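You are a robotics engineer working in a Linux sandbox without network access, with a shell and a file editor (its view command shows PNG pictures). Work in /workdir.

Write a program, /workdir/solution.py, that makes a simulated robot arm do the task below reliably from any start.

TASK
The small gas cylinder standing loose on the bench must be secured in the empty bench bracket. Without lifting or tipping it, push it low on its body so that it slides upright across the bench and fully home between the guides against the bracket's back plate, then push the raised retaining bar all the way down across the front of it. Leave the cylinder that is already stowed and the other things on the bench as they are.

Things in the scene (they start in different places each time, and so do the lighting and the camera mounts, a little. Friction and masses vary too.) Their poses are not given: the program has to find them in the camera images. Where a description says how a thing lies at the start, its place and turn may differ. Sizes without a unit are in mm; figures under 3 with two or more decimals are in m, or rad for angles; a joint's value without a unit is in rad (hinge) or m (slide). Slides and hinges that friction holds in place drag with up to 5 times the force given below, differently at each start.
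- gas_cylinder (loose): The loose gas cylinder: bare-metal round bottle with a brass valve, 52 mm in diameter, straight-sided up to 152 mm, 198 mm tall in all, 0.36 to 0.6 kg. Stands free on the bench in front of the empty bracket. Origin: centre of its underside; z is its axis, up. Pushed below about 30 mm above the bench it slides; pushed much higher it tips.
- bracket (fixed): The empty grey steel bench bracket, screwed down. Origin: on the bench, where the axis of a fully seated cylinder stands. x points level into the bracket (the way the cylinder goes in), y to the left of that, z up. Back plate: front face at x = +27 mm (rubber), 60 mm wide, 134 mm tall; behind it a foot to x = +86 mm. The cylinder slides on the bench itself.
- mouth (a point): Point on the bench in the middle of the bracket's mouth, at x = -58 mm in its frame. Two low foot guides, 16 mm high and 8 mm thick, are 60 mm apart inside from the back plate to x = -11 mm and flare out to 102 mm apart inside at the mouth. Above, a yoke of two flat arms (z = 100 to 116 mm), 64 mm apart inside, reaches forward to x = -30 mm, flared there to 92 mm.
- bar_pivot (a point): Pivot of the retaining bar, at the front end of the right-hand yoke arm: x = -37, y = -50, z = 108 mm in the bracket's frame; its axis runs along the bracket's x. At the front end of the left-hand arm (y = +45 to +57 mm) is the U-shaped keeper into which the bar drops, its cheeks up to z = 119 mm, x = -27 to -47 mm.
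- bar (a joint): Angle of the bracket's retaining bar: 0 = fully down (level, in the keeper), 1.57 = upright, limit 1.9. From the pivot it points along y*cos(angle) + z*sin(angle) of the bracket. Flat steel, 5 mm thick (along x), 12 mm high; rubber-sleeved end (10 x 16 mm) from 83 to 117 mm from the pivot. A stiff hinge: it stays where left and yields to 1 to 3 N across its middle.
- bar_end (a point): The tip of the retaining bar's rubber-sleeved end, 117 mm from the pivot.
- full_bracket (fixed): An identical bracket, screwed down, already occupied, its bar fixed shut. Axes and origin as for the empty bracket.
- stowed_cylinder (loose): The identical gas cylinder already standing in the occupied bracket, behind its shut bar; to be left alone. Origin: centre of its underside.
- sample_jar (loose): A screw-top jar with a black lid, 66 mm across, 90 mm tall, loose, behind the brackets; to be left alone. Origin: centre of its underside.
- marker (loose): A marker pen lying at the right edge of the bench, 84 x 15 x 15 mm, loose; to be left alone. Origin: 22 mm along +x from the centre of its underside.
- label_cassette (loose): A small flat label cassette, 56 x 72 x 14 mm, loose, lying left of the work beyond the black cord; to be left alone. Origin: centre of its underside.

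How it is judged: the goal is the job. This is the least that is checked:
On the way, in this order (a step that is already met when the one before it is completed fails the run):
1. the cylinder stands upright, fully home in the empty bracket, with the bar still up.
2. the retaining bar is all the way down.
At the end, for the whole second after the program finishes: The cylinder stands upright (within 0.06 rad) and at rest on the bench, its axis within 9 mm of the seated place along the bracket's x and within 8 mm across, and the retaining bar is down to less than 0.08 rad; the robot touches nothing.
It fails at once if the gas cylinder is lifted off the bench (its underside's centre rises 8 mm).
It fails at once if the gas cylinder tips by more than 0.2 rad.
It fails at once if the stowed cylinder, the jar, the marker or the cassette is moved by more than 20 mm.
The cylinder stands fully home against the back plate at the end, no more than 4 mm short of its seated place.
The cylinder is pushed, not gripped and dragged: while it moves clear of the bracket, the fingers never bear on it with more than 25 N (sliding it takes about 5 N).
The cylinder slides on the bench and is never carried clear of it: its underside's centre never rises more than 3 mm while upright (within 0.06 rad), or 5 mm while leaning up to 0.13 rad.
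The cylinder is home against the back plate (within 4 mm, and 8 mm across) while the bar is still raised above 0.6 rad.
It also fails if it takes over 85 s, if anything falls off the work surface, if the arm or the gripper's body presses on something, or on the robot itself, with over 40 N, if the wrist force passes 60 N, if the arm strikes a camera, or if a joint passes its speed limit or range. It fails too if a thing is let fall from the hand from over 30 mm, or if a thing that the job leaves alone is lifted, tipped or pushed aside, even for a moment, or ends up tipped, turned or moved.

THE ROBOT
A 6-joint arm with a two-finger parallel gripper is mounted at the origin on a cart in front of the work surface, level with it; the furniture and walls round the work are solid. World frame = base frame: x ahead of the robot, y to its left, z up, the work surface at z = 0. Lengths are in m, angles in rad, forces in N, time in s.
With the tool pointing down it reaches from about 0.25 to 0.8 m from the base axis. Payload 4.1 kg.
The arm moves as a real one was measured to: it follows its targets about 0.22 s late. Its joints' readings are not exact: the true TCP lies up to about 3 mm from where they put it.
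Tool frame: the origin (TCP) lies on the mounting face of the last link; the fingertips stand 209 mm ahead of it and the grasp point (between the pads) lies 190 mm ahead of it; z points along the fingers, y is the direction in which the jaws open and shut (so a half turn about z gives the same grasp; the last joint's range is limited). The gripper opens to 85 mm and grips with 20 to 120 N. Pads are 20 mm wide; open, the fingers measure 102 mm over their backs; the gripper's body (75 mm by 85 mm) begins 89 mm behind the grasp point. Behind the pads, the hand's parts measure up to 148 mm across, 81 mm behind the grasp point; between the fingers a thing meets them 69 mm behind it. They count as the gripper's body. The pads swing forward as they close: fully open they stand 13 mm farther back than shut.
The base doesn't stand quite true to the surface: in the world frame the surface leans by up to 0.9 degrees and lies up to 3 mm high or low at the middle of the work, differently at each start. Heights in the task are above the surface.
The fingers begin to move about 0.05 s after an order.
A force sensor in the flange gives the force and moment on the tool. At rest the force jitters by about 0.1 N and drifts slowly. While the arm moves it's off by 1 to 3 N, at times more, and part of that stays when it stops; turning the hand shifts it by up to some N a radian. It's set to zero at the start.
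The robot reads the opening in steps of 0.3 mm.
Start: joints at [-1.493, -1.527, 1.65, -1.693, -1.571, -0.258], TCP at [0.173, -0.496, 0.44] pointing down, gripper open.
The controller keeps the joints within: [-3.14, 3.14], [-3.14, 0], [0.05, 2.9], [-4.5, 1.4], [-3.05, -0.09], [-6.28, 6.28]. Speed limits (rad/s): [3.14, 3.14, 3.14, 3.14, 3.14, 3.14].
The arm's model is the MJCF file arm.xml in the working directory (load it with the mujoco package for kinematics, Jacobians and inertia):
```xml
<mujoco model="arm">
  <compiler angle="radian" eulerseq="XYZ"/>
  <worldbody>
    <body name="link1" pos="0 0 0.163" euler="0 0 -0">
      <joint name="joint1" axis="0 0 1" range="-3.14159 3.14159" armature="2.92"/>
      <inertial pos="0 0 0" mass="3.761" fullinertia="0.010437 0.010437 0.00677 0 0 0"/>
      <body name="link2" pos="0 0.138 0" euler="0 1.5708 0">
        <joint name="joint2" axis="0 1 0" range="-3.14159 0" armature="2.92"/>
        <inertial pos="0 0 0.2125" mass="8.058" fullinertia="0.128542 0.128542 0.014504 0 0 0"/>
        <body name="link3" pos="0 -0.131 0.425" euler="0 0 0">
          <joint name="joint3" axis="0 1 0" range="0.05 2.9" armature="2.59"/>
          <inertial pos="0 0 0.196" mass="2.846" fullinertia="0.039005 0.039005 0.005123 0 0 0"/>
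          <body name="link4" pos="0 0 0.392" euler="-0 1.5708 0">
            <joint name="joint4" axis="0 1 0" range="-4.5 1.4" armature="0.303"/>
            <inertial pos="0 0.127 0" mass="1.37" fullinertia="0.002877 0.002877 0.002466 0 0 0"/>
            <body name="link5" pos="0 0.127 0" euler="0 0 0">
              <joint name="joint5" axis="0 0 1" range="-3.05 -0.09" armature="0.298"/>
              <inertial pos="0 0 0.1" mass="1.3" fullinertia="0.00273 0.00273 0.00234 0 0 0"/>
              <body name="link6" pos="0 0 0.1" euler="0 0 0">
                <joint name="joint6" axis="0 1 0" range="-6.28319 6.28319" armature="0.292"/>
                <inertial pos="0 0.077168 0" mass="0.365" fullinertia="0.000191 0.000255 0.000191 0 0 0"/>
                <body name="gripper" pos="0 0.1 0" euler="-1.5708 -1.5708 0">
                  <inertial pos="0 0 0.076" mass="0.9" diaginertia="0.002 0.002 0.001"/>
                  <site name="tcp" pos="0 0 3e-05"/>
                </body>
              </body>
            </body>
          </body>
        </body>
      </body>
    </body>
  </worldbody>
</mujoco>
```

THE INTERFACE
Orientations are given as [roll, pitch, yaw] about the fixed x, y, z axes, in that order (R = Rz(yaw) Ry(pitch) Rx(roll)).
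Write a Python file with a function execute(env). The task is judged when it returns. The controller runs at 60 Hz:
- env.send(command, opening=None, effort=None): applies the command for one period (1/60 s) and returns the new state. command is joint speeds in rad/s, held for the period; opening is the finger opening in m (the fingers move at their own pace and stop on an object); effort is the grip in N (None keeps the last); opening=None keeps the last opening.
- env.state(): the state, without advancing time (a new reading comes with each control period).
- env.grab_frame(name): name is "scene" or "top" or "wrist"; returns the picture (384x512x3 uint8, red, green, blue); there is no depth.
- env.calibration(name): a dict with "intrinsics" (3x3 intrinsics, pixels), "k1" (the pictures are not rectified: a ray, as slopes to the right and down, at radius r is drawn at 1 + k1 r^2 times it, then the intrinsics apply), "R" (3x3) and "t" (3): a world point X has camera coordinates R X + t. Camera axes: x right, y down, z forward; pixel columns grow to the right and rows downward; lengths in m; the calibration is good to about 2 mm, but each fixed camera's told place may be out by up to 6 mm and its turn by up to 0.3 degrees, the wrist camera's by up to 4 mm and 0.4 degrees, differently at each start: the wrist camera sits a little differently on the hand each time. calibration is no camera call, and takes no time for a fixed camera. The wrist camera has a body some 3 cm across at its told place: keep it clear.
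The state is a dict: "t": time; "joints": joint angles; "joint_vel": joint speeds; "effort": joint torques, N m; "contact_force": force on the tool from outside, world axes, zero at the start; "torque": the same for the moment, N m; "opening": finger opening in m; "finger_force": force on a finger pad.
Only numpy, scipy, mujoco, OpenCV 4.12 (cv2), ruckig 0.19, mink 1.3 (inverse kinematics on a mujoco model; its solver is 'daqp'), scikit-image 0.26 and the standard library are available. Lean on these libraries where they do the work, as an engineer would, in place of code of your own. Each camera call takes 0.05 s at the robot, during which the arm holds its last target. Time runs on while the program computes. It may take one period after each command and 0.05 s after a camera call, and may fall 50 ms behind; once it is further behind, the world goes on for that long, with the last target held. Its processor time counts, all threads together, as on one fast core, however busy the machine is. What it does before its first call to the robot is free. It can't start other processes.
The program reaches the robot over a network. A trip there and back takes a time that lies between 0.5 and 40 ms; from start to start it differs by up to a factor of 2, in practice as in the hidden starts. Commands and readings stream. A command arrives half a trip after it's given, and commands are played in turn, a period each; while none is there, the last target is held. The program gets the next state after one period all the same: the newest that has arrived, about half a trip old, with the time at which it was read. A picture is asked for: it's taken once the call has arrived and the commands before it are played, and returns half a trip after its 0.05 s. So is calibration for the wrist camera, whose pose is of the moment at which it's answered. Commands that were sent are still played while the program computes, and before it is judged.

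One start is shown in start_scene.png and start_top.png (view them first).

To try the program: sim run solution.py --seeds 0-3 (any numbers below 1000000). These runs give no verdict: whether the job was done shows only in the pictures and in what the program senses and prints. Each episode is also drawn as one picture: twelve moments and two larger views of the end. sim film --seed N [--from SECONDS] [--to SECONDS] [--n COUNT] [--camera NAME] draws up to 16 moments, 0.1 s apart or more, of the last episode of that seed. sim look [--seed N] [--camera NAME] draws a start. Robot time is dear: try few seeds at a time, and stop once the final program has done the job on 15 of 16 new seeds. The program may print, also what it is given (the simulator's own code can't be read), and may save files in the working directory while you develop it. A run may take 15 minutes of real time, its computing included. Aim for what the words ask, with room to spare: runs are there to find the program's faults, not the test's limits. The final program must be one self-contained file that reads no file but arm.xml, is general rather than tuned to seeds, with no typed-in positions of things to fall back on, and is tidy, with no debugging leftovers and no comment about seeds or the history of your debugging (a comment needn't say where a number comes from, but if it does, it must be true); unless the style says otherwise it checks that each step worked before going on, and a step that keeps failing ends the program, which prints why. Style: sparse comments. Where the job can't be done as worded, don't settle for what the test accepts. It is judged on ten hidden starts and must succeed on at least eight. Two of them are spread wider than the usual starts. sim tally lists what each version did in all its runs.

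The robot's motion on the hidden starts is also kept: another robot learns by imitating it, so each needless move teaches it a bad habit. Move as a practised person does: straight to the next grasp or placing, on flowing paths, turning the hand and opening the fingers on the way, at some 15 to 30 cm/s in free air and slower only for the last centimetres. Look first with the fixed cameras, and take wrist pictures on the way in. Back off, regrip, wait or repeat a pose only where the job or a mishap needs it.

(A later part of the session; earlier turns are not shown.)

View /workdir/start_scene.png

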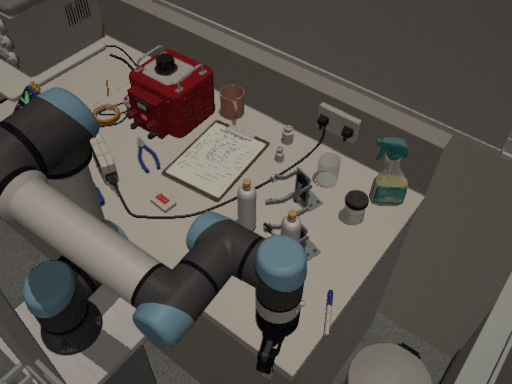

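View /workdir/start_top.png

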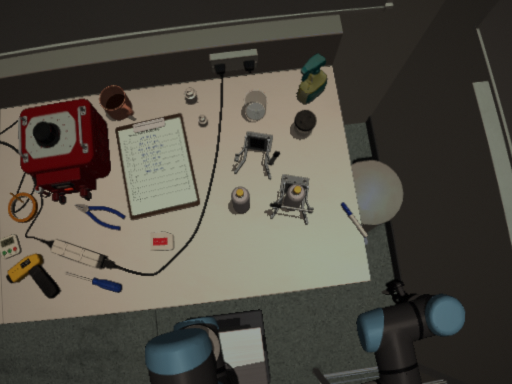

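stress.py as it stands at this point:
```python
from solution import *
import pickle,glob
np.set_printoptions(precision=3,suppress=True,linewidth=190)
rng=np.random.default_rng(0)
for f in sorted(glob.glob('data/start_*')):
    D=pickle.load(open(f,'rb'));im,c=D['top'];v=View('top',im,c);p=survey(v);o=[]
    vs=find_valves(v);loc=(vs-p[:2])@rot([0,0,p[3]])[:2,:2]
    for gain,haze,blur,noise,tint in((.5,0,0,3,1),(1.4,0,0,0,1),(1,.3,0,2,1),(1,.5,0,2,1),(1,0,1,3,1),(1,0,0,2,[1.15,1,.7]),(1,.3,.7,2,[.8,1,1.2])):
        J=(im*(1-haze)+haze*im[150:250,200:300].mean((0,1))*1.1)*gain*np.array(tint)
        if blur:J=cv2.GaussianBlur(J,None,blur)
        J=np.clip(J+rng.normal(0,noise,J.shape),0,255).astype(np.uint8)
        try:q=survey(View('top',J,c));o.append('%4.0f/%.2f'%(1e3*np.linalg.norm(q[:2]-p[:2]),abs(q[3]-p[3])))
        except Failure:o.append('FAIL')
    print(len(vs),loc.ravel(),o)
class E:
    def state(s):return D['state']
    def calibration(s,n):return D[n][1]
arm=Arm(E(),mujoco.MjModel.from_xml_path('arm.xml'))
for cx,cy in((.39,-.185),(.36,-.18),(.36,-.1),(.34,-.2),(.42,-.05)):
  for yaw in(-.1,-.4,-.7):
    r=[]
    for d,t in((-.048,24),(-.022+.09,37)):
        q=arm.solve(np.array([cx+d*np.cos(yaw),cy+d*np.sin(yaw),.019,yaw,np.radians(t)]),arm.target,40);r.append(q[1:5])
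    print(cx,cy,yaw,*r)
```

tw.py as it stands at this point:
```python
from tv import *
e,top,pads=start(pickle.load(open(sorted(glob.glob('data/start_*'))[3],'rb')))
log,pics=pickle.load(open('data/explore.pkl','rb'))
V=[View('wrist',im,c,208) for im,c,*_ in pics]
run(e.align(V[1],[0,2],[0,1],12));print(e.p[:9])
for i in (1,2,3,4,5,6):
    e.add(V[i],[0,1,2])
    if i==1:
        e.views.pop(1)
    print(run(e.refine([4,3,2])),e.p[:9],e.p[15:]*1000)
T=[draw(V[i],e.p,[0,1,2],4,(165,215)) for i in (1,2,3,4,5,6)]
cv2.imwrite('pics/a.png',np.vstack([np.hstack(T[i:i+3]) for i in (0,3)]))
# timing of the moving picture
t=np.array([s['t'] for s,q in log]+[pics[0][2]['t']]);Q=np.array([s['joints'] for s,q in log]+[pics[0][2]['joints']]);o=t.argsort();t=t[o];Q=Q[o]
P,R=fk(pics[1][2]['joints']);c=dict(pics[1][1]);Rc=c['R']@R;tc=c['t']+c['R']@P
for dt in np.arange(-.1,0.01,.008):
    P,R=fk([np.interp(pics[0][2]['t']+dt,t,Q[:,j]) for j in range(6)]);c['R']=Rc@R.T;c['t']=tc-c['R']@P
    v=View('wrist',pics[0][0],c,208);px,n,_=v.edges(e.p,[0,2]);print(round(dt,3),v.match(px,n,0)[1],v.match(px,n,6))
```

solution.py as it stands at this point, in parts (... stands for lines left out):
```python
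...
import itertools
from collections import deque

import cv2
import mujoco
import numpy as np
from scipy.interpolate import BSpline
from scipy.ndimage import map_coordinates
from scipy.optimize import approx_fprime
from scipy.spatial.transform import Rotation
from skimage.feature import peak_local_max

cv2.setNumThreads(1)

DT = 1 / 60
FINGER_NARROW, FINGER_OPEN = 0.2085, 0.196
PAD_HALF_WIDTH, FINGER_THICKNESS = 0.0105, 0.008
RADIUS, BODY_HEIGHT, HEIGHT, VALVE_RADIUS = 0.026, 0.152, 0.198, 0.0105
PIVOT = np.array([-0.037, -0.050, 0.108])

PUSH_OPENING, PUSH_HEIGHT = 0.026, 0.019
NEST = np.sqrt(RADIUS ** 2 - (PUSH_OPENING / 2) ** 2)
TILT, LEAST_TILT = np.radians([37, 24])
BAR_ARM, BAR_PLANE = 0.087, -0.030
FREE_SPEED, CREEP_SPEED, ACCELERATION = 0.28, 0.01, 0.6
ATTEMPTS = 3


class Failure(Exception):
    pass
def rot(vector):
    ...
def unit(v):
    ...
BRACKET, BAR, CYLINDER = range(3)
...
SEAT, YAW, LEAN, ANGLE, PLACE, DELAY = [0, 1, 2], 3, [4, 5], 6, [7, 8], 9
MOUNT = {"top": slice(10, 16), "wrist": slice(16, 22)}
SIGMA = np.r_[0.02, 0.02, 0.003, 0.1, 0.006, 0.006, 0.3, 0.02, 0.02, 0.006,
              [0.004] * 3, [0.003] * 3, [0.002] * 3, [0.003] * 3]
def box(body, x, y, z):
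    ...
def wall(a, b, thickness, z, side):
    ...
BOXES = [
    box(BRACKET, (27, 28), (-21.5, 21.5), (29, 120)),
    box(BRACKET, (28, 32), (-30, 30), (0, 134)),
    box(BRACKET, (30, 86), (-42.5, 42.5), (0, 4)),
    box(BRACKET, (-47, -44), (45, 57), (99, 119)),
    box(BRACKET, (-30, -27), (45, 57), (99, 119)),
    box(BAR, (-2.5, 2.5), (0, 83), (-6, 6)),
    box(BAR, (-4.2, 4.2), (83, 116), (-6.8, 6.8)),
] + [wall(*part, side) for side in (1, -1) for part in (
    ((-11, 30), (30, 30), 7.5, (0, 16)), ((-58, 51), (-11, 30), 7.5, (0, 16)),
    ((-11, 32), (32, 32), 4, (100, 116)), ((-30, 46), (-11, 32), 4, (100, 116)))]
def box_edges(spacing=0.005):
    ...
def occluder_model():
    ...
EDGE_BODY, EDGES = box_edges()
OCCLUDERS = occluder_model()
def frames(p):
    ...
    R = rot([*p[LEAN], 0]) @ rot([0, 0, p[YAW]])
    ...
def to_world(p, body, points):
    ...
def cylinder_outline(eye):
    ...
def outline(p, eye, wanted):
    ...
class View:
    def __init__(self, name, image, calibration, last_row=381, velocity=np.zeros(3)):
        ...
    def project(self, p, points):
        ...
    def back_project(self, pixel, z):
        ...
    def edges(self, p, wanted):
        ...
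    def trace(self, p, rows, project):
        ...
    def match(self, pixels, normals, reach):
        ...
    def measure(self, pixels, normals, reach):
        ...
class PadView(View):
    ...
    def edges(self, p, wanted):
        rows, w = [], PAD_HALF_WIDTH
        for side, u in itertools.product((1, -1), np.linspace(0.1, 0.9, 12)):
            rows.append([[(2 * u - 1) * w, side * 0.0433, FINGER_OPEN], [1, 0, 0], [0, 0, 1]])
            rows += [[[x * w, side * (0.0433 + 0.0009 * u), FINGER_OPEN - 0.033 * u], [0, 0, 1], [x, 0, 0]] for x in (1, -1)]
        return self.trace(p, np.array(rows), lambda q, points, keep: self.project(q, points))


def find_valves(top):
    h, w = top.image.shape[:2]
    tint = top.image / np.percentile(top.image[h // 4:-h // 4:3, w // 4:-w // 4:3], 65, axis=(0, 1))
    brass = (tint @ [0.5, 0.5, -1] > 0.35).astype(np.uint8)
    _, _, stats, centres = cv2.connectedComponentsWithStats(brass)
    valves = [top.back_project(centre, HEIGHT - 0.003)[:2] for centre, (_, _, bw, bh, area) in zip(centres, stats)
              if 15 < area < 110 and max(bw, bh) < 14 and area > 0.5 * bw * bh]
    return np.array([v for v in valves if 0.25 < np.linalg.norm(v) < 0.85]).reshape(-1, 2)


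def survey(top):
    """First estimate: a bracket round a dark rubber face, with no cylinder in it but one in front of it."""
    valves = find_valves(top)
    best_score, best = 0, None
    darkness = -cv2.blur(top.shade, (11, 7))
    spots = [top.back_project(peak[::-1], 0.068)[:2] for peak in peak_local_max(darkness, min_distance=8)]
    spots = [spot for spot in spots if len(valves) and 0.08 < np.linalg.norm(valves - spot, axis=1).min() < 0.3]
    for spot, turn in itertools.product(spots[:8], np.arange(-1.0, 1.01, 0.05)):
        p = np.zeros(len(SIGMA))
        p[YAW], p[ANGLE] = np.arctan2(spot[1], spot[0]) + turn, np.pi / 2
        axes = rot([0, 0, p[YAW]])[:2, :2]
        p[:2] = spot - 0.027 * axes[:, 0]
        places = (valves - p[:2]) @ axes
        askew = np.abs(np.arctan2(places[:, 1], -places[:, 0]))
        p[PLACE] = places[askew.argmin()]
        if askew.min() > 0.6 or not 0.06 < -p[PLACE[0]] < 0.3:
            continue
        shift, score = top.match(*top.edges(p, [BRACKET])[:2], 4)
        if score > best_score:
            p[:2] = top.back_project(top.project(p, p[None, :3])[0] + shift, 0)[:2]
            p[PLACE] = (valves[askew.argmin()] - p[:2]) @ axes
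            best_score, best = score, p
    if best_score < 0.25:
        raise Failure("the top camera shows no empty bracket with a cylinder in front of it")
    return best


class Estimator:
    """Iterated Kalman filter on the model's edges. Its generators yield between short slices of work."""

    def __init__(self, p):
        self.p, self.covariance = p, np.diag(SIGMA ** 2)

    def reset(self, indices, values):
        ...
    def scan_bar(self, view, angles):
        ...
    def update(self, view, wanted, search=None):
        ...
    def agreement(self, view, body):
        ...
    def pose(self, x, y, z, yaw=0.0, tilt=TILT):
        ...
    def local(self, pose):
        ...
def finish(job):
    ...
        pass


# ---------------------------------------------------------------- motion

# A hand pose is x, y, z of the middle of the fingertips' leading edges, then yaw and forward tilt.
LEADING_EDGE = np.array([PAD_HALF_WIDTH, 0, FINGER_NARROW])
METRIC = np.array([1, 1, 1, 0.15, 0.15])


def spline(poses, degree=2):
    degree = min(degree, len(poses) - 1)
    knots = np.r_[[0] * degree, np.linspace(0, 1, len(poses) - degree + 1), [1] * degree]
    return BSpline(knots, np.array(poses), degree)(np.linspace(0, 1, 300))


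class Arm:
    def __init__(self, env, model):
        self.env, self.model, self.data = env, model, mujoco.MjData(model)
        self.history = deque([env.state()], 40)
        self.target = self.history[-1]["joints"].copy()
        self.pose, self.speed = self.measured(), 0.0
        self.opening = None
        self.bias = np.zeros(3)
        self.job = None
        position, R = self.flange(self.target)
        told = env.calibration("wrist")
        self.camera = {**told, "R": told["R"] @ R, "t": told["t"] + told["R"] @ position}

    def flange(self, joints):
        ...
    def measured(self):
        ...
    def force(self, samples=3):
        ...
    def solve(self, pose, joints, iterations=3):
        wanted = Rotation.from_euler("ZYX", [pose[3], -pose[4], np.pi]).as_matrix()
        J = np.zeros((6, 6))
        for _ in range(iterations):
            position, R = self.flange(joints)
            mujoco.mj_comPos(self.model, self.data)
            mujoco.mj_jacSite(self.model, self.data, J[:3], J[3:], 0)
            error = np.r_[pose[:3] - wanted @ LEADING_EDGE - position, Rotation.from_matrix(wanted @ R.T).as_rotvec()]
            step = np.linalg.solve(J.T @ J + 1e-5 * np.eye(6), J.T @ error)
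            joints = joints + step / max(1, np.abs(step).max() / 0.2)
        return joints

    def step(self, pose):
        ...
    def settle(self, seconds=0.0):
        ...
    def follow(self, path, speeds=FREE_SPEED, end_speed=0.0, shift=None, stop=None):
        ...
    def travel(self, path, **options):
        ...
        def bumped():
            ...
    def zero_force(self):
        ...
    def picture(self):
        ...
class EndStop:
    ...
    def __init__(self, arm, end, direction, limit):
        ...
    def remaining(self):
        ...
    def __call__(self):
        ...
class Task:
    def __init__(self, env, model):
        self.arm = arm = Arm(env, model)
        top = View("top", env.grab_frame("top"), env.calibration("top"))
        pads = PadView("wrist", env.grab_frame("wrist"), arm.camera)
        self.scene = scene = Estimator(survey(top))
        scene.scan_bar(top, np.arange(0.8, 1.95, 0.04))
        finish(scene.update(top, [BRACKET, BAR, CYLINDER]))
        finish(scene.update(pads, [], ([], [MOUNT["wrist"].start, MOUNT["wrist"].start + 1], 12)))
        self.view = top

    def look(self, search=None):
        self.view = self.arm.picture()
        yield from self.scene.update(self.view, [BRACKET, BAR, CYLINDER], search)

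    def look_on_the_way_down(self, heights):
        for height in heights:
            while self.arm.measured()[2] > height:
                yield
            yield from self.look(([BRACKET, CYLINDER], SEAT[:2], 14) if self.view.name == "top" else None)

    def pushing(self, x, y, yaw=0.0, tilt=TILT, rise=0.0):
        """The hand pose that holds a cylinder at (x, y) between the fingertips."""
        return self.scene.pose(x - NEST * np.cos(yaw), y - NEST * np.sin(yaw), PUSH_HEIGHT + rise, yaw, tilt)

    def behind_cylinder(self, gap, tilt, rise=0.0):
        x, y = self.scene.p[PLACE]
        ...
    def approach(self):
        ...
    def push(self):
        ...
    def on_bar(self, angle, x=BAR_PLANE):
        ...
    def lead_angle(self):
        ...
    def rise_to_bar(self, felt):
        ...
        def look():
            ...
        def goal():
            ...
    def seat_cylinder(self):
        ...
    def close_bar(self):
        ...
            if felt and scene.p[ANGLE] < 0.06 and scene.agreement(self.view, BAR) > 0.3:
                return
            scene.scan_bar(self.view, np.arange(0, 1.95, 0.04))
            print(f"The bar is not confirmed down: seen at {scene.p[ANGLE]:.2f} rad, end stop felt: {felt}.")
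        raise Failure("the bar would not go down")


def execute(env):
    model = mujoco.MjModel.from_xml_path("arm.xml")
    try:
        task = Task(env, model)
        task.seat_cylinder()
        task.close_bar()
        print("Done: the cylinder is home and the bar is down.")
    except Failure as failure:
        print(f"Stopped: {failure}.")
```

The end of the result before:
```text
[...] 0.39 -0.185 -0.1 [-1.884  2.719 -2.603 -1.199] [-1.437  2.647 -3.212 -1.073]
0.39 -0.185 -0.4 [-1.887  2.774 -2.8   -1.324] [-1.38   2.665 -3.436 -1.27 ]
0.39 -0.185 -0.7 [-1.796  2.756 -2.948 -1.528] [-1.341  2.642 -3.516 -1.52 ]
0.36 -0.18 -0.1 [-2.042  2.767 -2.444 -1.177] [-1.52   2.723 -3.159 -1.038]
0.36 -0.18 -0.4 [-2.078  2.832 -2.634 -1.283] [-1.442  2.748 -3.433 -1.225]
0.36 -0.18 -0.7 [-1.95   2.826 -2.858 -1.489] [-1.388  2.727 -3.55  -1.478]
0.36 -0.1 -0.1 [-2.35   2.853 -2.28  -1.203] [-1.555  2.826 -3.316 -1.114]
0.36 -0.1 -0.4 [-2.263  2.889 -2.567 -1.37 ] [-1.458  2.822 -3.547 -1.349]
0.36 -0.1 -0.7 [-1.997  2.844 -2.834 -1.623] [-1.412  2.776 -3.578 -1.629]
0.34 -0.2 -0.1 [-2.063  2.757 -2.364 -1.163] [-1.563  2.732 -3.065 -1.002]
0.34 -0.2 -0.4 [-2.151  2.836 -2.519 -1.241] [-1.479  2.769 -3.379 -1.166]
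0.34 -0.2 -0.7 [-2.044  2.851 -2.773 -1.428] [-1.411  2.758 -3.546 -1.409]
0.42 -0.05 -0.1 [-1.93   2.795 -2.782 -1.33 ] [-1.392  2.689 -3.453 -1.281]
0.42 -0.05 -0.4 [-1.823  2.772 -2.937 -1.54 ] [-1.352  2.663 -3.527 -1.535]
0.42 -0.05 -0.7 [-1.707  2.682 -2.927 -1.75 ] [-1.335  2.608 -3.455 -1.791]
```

```bash
cd /workdir; python - <<'E'
s=open('solution.py').read()
def rep(a,b):
    global s
    assert s.count(a)==1,a
    s=s.replace(a,b)
def cut(a,b,new):
    global s
    i=s.index(a);j=s.index(b,i);s=s[:i]+new+s[j:]
rep("from scipy.spatial.transform","from scipy.spatial import KDTree\nfrom scipy.spatial.transform")
rep("PUSH_OPENING, PUSH_HEIGHT = 0.026","PUSH_OPENING, PUSH_HEIGHT = 0.028")
rep("BAR_ARM, BAR_PLANE = 0.087, -0.030","BAR_ARM, CLEARANCE = 0.087, 0.012")
rep("def find_valves(top):","def find_valves(top, threshold):")
rep("-1] > 0.35)","-1] > threshold)")
cut("def survey(top):","class Estimator",'''def find_empty_bracket(top, valves):
    """A bracket round a dark rubber face, with no cylinder in it but one in front of it."""
    best_score, best = 0.25, None
    darkness = -cv2.blur(top.shade, (11, 7))
    spots = [top.back_project(peak[::-1], 0.075)[:2] for peak in peak_local_max(darkness, min_distance=8)]
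    spots = [spot for spot in spots if 0.08 < np.linalg.norm(valves - spot, axis=1).min() < 0.3]
    for spot, turn in itertools.product(spots[:10], np.arange(-1.0, 1.01, 0.05)):
        p = np.zeros(len(SIGMA))
        p[YAW], p[ANGLE] = np.arctan2(spot[1], spot[0]) + turn, np.pi / 2
        axes = rot([0, 0, p[YAW]])[:2, :2]
        p[:2] = spot - 0.027 * axes[:, 0]
        places = (valves - p[:2]) @ axes
        askew = np.abs(np.arctan2(places[:, 1], -places[:, 0]))
        p[PLACE] = places[askew.argmin()]
        if askew.min() > 0.6 or not 0.06 < -p[PLACE[0]] < 0.3:
            continue
        shift, score = top.match(*top.edges(p, [BRACKET])[:2], 4)
        if score > best_score:
            p[:2] = top.back_project(top.project(p, p[None, :3])[0] + shift, 0)[:2]
            p[PLACE] = (valves[askew.argmin()] - p[:2]) @ axes
            best_score, best = score, p
    return best


def find_full_bracket(top, valves, empty):
    others = valves[np.linalg.norm(valves - frames(empty)[1][CYLINDER, :2], axis=1) > 0.03]
    p, yaws, scores = np.zeros(len(SIGMA)), empty[YAW] + np.arange(-0.9, 0.91, 0.06), []
    p[:2] = others[np.linalg.norm(others - empty[:2], axis=1).argmin()]
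    for p[YAW] in yaws:
        scores.append(top.match(*top.edges(p, [BRACKET, BAR])[:2], 1)[1])
    p[YAW] = yaws[np.argmax(scores)]
    return p


def survey(top):
    """First estimates of the empty and the full bracket. Glare pales the brass, hence the falling threshold."""
    for threshold in (0.35, 0.25, 0.18, 0.12, 0.08):
        valves = find_valves(top, threshold)
        empty = find_empty_bracket(top, valves) if len(valves) >= 2 else None
        if empty is not None:
            return empty, find_full_bracket(top, valves, empty)
    raise Failure("the top camera shows no empty bracket with a cylinder in front of it")


''')
rep('''METRIC = np.array([1, 1, 1, 0.15, 0.15])
''','''METRIC = np.array([1, 1, 1, 0.15, 0.15])

# Spheres round the hand at the pushing opening: distance behind the fingertips, sideways offset, radius.
HAND = np.array([[back, side * y, radius] for side in (1, -1) for back, y, radius in (
    (8, 14, 11), (24, 14, 11), (40, 22, 14), (54, 34, 14), (72, 45, 14), (91, 55, 14), (105, 40, 16), (140, 8, 42))]) / 1000


def attitude(poses):
    return Rotation.from_euler("ZYX", np.stack(np.broadcast_arrays(poses[..., 3], -poses[..., 4], np.pi), -1)).as_matrix()


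def clearance(path, obstacle):
    offsets = np.c_[np.full(len(HAND), -PAD_HALF_WIDTH), HAND[:, 1], -HAND[:, 0]]
    centres = path[:, None, :3] + np.einsum("nij,kj->nki", attitude(path), offsets)
    return (obstacle.query(centres)[0] - HAND[:, 2]).min()
''')
rep('Rotation.from_euler("ZYX", [pose[3], -pose[4], np.pi]).as_matrix()','attitude(pose)')
cut("        self.scene = scene = Estimator","    def look(self",'''        self.scene, neighbour = map(Estimator, survey(top))
        self.scene.scan_bar(top, np.arange(0.8, 1.95, 0.04))
        for estimator in (self.scene, neighbour):
            finish(estimator.update(top, [BRACKET, BAR, CYLINDER]))
        finish(self.scene.update(pads, [], ([], [MOUNT["wrist"].start, MOUNT["wrist"].start + 1], 12)))
        self.view = top
        self.swerve = 0.0
        self.swerve_round(neighbour.p)

    def swerve_round(self, neighbour):
        """Turn the pushing hand away from the full bracket, as little as keeps the knuckles clear of it."""
        skin = [[RADIUS * np.cos(a), RADIUS * np.sin(a), z] for a in np.arange(0, 6.28, 0.3) for z in np.arange(0, 0.18, 0.01)]
        obstacle = KDTree(to_world(neighbour, np.r_[EDGE_BODY, [CYLINDER] * len(skin)], np.r_[EDGES[:, 0], skin]))
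        away, tilt, room = np.sign(self.scene.local(neighbour)[1]), self.entry_tilt(), {}
        for self.swerve in away * np.linspace(0, 0.25, 6):
            path = np.r_[self.push_path(self.behind_cylinder(0.03, tilt)), self.exit_path(self.pushing(0, 0))]
            room[self.swerve] = clearance(path[path[:, 2] < 0.15][::6], obstacle)
            if room[self.swerve] > CLEARANCE:
                break
        self.swerve = max(room, key=room.get)

''')
cut("    def pushing(self","def execute",'''    def pushing(self, x, y, yaw=None, tilt=TILT, rise=0.0):
        """The hand pose that holds a cylinder at (x, y) between the fingertips."""
        yaw = self.swerve if yaw is None else yaw
        return self.scene.pose(x - NEST * np.cos(yaw), y - NEST * np.sin(yaw), PUSH_HEIGHT + rise, yaw, tilt)

    def behind_cylinder(self, gap, tilt, rise=0.0):
        x, y = self.scene.p[PLACE]
        heading = np.arctan2(-y, max(-0.04 - x, 0.05))
        yaw = 0.6 * (heading + self.swerve)
        return self.pushing(x - gap * np.cos(heading), y - gap * np.sin(heading), yaw, tilt, rise)

    def entry_tilt(self):
        """Close to the base the hand starts steeper, so that the elbow need not fold too far."""
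        joints = self.arm.target
        for tilt in np.linspace(TILT, LEAST_TILT, 6):
            joints = self.arm.solve(self.behind_cylinder(0.025, tilt), joints, 12)
            if joints[2] < 2.68:
                break
        return tilt

    def push_path(self, pose):
        start, tilt = self.scene.p[PLACE[0]], pose[4]
        marks = [x for x in (-0.045, -0.02) if x > start + 0.015] + [max(0.01, start + 0.012)]
        return spline([pose, self.behind_cylinder(0, tilt), self.behind_cylinder(-0.008, tilt)]
                      + [self.pushing(x, 0) for x in marks])

    def on_bar(self, angle, back=0.0, gap=0.0):
        """The hand pose in which the shut fingertips bear on the bar's sleeve, or stand back from or short of it."""
        # A raised bar is met near its end, which keeps the fingers above the stowed cylinder's valve.
        arm, x = np.interp(angle, [1.0, 1.7], [BAR_ARM, 0.106]), np.interp(angle, [1.0, 1.4], [-0.030, -0.025])
        y, z = PIVOT[1:] + rot([angle, 0, 0])[1:, 1:] @ [arm, 0.008]
        overhang = x - (PIVOT[0] - 0.005)
        return self.scene.pose(x - back, y - FINGER_THICKNESS - gap * np.sin(angle),
                               z + overhang * np.tan(TILT) + gap * max(np.cos(angle), 0))

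    def before_bar(self, back=0.0):
        return self.on_bar(self.scene.p[ANGLE], back, 0.014)

    def exit_path(self, pose):
        """Back out along the hand, rise, and come round to just in front of the raised bar."""
        x, y, z = self.scene.local(pose)
        back, aside = 0.04 * np.cos(self.swerve), 0.04 * np.sin(self.swerve)
        short = max(-NEST - x, 0)
        corner = self.scene.local(self.before_bar(short + 0.045))
        return spline([pose, self.scene.pose(x - back, y - aside, z, self.swerve),
                       self.scene.pose(x - 1.1 * back, y - 1.1 * aside, 0.13, self.swerve),
                       self.scene.pose(corner[0], 0.6 * corner[1], corner[2]), self.before_bar(short + 0.033)])

    def approach(self):
        arm, tilt = self.arm, self.entry_tilt()
        entry = self.behind_cylinder(0.006, tilt)
        height = arm.pose[2] - entry[2]
        way = [(0.04, height), (0.025, 0.5 * height), (0.03, 0.0)]
        path = spline([arm.pose] + [self.behind_cylinder(gap, tilt, rise) for gap, rise in way] + [entry], 3)
        arm.opening = PUSH_OPENING
        arm.job = self.look_on_the_way_down([0.19, 0.11])
        arm.travel(path, speeds=np.interp(path[:, 2] - entry[2], [0.002, 0.06], [0.06, FREE_SPEED]), end_speed=0.04,
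                   shift=lambda: self.behind_cylinder(0.006, tilt) - entry)
        arm.settle()
        for _ in range(ATTEMPTS):
            if self.scene.agreement(self.view, CYLINDER) > 0.4:
                return
            arm.settle(0.3)
            self.scene.reset(PLACE, self.scene.p[PLACE])
            finish(self.look(([CYLINDER], PLACE, 25)))
        raise Failure("the wrist camera does not confirm where the cylinder stands")

    def push(self):
        """Slide the cylinder to the back plate. Returns whether it came to a stop where the plate should be."""
        arm, scene = self.arm, self.scene
        path = self.push_path(arm.pose)
        home, ahead = self.pushing(0, 0), frames(scene.p)[0][BRACKET][:, 0]
        x = (path[:, :3] - home[:3]) @ ahead
        speeds = np.minimum(np.interp(x - scene.p[PLACE[0]], [0.003, 0.02], [0.04, 0.1]),
                            np.interp(x, [-0.04, -0.01, -0.003], [0.1, 0.04, CREEP_SPEED]))
        arm.zero_force()
        stop = EndStop(arm, home, ahead, 18)
        stopped = arm.follow(path, speeds, stop=stop)
        scene.reset(PLACE, [min(-stop.remaining(), 0), 0])
        return stopped and -0.007 < stop.remaining() < 0.003

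    def rise_to_bar(self, felt):
        arm, scene = self.arm, self.scene

        def shut_and_look():
            while arm.measured()[2] < 0.05:
                yield
            arm.opening = 0.0
            while arm.measured()[2] < 0.09:
                yield
            scene.reset(ANGLE, scene.p[ANGLE])
            yield from self.look(([CYLINDER], PLACE, 6 if felt else 30))

        planned = self.before_bar()
        arm.job = shut_and_look()
        arm.travel(self.exit_path(arm.pose), end_speed=0.1, shift=lambda: self.before_bar() - planned)
        arm.settle()

    def seat_cylinder(self):
        for _ in range(ATTEMPTS):
            self.approach()
            felt = self.push()
            self.rise_to_bar(felt)
            x, y = self.scene.p[PLACE]
            if felt and x > -0.004 and abs(y) < 0.007:
                return
            print(f"The cylinder is not home: {-1000 * x:.0f} mm short, {1000 * y:.0f} mm across, end stop felt: {felt}.")
        raise Failure("the cylinder would not go home")

    def close_bar(self):
        arm, scene = self.arm, self.scene
        for attempt in range(ATTEMPTS):
            angles = np.linspace(max(scene.p[ANGLE], 0), -0.1, int(abs(scene.p[ANGLE]) / 0.1) + 3)
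            lead_in = [self.before_bar(0.04), self.before_bar()] if attempt else [self.before_bar()]
            path = spline([arm.pose] + lead_in + [self.on_bar(angle) for angle in angles])
            down, up = self.on_bar(0), frames(scene.p)[0][BRACKET][:, 2]
            speeds = np.interp((path[:, :3] - down[:3]) @ up, [0.003, 0.009, 0.035], [CREEP_SPEED, 0.04, 0.15])
            arm.zero_force()
            stop = EndStop(arm, down, -up, 28)
            felt = arm.follow(path, speeds, stop=stop) and stop.remaining() < 0.004
            scene.reset(ANGLE, np.arcsin(np.clip(stop.remaining() / BAR_ARM, 0, 1)))
            x, y, z = scene.local(arm.pose)
            arm.travel(spline([arm.pose, scene.pose(x - 0.012, y, z + 0.025), scene.pose(x - 0.05, y, z + 0.045)]))
            arm.settle(0.15)
            finish(self.look())
            if felt and scene.p[ANGLE] < 0.06 and scene.agreement(self.view, BAR) > 0.3:
                return
            scene.scan_bar(self.view, np.arange(0, 1.95, 0.04))
            print(f"The bar is not confirmed down: seen at {scene.p[ANGLE]:.2f} rad, end stop felt: {felt}.")
        raise Failure("the bar would not go down")


''')
open('solution.py','w').write(s)
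E
cat > stress.py <<'E'
from solution import *
import solution,pickle,glob,time
np.set_printoptions(precision=3,suppress=True,linewidth=190)
rng=np.random.default_rng(0)
class E:
    def state(s):return D['state']
    def calibration(s,n):return D[n][1]
    def grab_frame(s,n):return D[n][0]
_c=solution.clearance;C=[]
def cl(p,o): C.append(_c(p,o));return C[-1]
solution.clearance=cl
_s=Task.swerve_round
def sr(self,n): self.nb=n;_s(self,n)
Task.swerve_round=sr
T=[]
for f in sorted(glob.glob('data/start_*')):
    D=pickle.load(open(f,'rb'));im,c=D['top'];v=View('top',im,c);p,n=survey(v);o=[]
    for gain,haze,blur,noise,tint in((.5,0,0,3,1),(1.4,0,0,0,1),(1,.3,0,2,1),(1,.5,0,2,1),(1,0,1,3,1),(1,0,0,2,[1.15,1,.7]),(1,.3,.7,2,[.8,1,1.2])):
        J=(im*(1-haze)+haze*im[150:250,200:300].mean((0,1))*1.1)*gain*np.array(tint)
        if blur:J=cv2.GaussianBlur(J,None,blur)
        J=np.clip(J+rng.normal(0,noise,J.shape),0,255).astype(np.uint8)
        try:q,m=survey(View('top',J,c));o.append('%.0f/%.2f/%.2f'%(1e3*np.linalg.norm(q[:2]-p[:2]),abs(q[3]-p[3]),abs(m[3]-n[3])))
        except Failure:o.append('FAIL')
    C.clear();t=time.process_time();k=Task(E(),mujoco.MjModel.from_xml_path('arm.xml'));t=time.process_time()-t
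    print(*o,'|%.2fs'%t,k.scene.local(k.nb)[:2],'%.2f'%(k.nb[3]-k.scene.p[3]),'sw',k.swerve,np.array(C)*1e3,'tilt %.0f'%np.degrees(k.entry_tilt()))
    I=cv2.resize(im[...,::-1],None,fx=3,fy=3,interpolation=cv2.INTER_CUBIC)
    for pp in(k.scene.p,k.nb):
        for q in v.edges(pp,[0,1,2])[0]: cv2.circle(I,tuple((q*3+1.5).astype(int).tolist()),1,(0,0,255),-1)
    u,w=(v.project(p,(p[None,:3]+n[None,:3])/2)[0]*3).astype(int);T.append(I[w-160:w+220,u-230:u+230])
cv2.imwrite('pics/a.png',np.vstack([np.hstack(T[i:i+4]) for i in range(0,12,4)]))
E
python stress.py
```

View /workdir/pics/a.png

```text
0/0.00/0.00 0/0.00/0.00 0/0.00/0.00 0/0.00/0.00 0/0.00/0.00 0/0.00/0.00 0/0.00/0.00 |0.21s [-0.064 -0.147] 0.32 sw -0.0 [26.822] tilt 29
0/0.00/0.00 0/0.00/0.00 0/0.00/0.00 0/0.00/0.00 0/0.00/0.00 0/0.00/0.00 0/0.00/0.00 |0.23s [-0.028  0.145] -0.15 sw 0.0 [37.492] tilt 37
0/0.01/0.05 0/0.00/0.00 0/0.00/0.00 0/0.00/0.00 0/0.00/0.06 0/0.00/0.06 0/0.00/0.00 |0.19s [ 0.072 -0.148] 0.15 sw -0.0 [82.547] tilt 29
0/0.00/0.00 0/0.00/0.00 0/0.00/0.00 0/0.00/0.00 0/0.00/0.00 0/0.00/0.00 0/0.00/0.00 |0.23s [-0.049  0.178] 0.06 sw 0.0 [59.704] tilt 32
0/0.01/0.01 0/0.00/0.00 0/0.00/0.00 0/0.00/0.00 2/0.05/0.01 0/0.00/0.00 0/0.00/0.00 |0.22s [-0.021 -0.139] 0.17 sw -0.0 [25.893] tilt 37
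3/0.01/0.01 0/0.00/0.00 3/0.05/0.01 3/0.05/0.01 0/0.00/0.06 0/0.00/0.00 0/0.00/0.00 |0.23s [-0.027 -0.159] 0.07 sw -0.0 [39.938] tilt 34
0/0.00/0.00 0/0.00/0.00 0/0.00/0.00 0/0.00/0.00 0/0.00/0.00 0/0.00/0.00 0/0.00/0.00 |0.18s [-0.022  0.165] -0.06 sw 0.0 [53.635] tilt 24
0/0.00/0.00 0/0.00/0.00 0/0.00/0.00 1/0.01/0.01 0/0.00/0.00 0/0.00/0.00 1/0.01/0.01 |0.22s [0.037 0.14 ] 0.09 sw 0.0 [55.403] tilt 24
0/0.00/0.00 0/0.00/0.00 0/0.00/0.00 0/0.00/0.00 0/0.00/0.00 0/0.00/0.00 0/0.00/0.00 |0.21s [-0.067 -0.13 ] -0.27 sw -0.15000000000000002 [ 1.72   6.14  10.097 13.763] tilt 27
0/0.00/0.00 0/0.00/0.00 0/0.00/0.00 0/0.00/0.00 0/0.00/0.00 0/0.00/0.00 0/0.00/0.06 |0.20s [ 0.042 -0.139] -0.06 sw -0.0 [56.477] tilt 24
0/0.00/0.00 0/0.00/0.00 0/0.01/0.01 0/0.00/0.00 0/0.00/0.00 0/0.00/0.00 0/0.00/0.00 |0.22s [-0.038  0.137] -0.04 sw 0.0 [25.625] tilt 34
0/0.00/0.00 0/0.00/0.00 0/0.00/0.00 0/0.00/0.00 3/0.01/0.01 0/0.00/0.00 3/0.01/0.01 |0.23s [ 0.069 -0.128] 0.24 sw -0.0 [66.727] tilt 27
```

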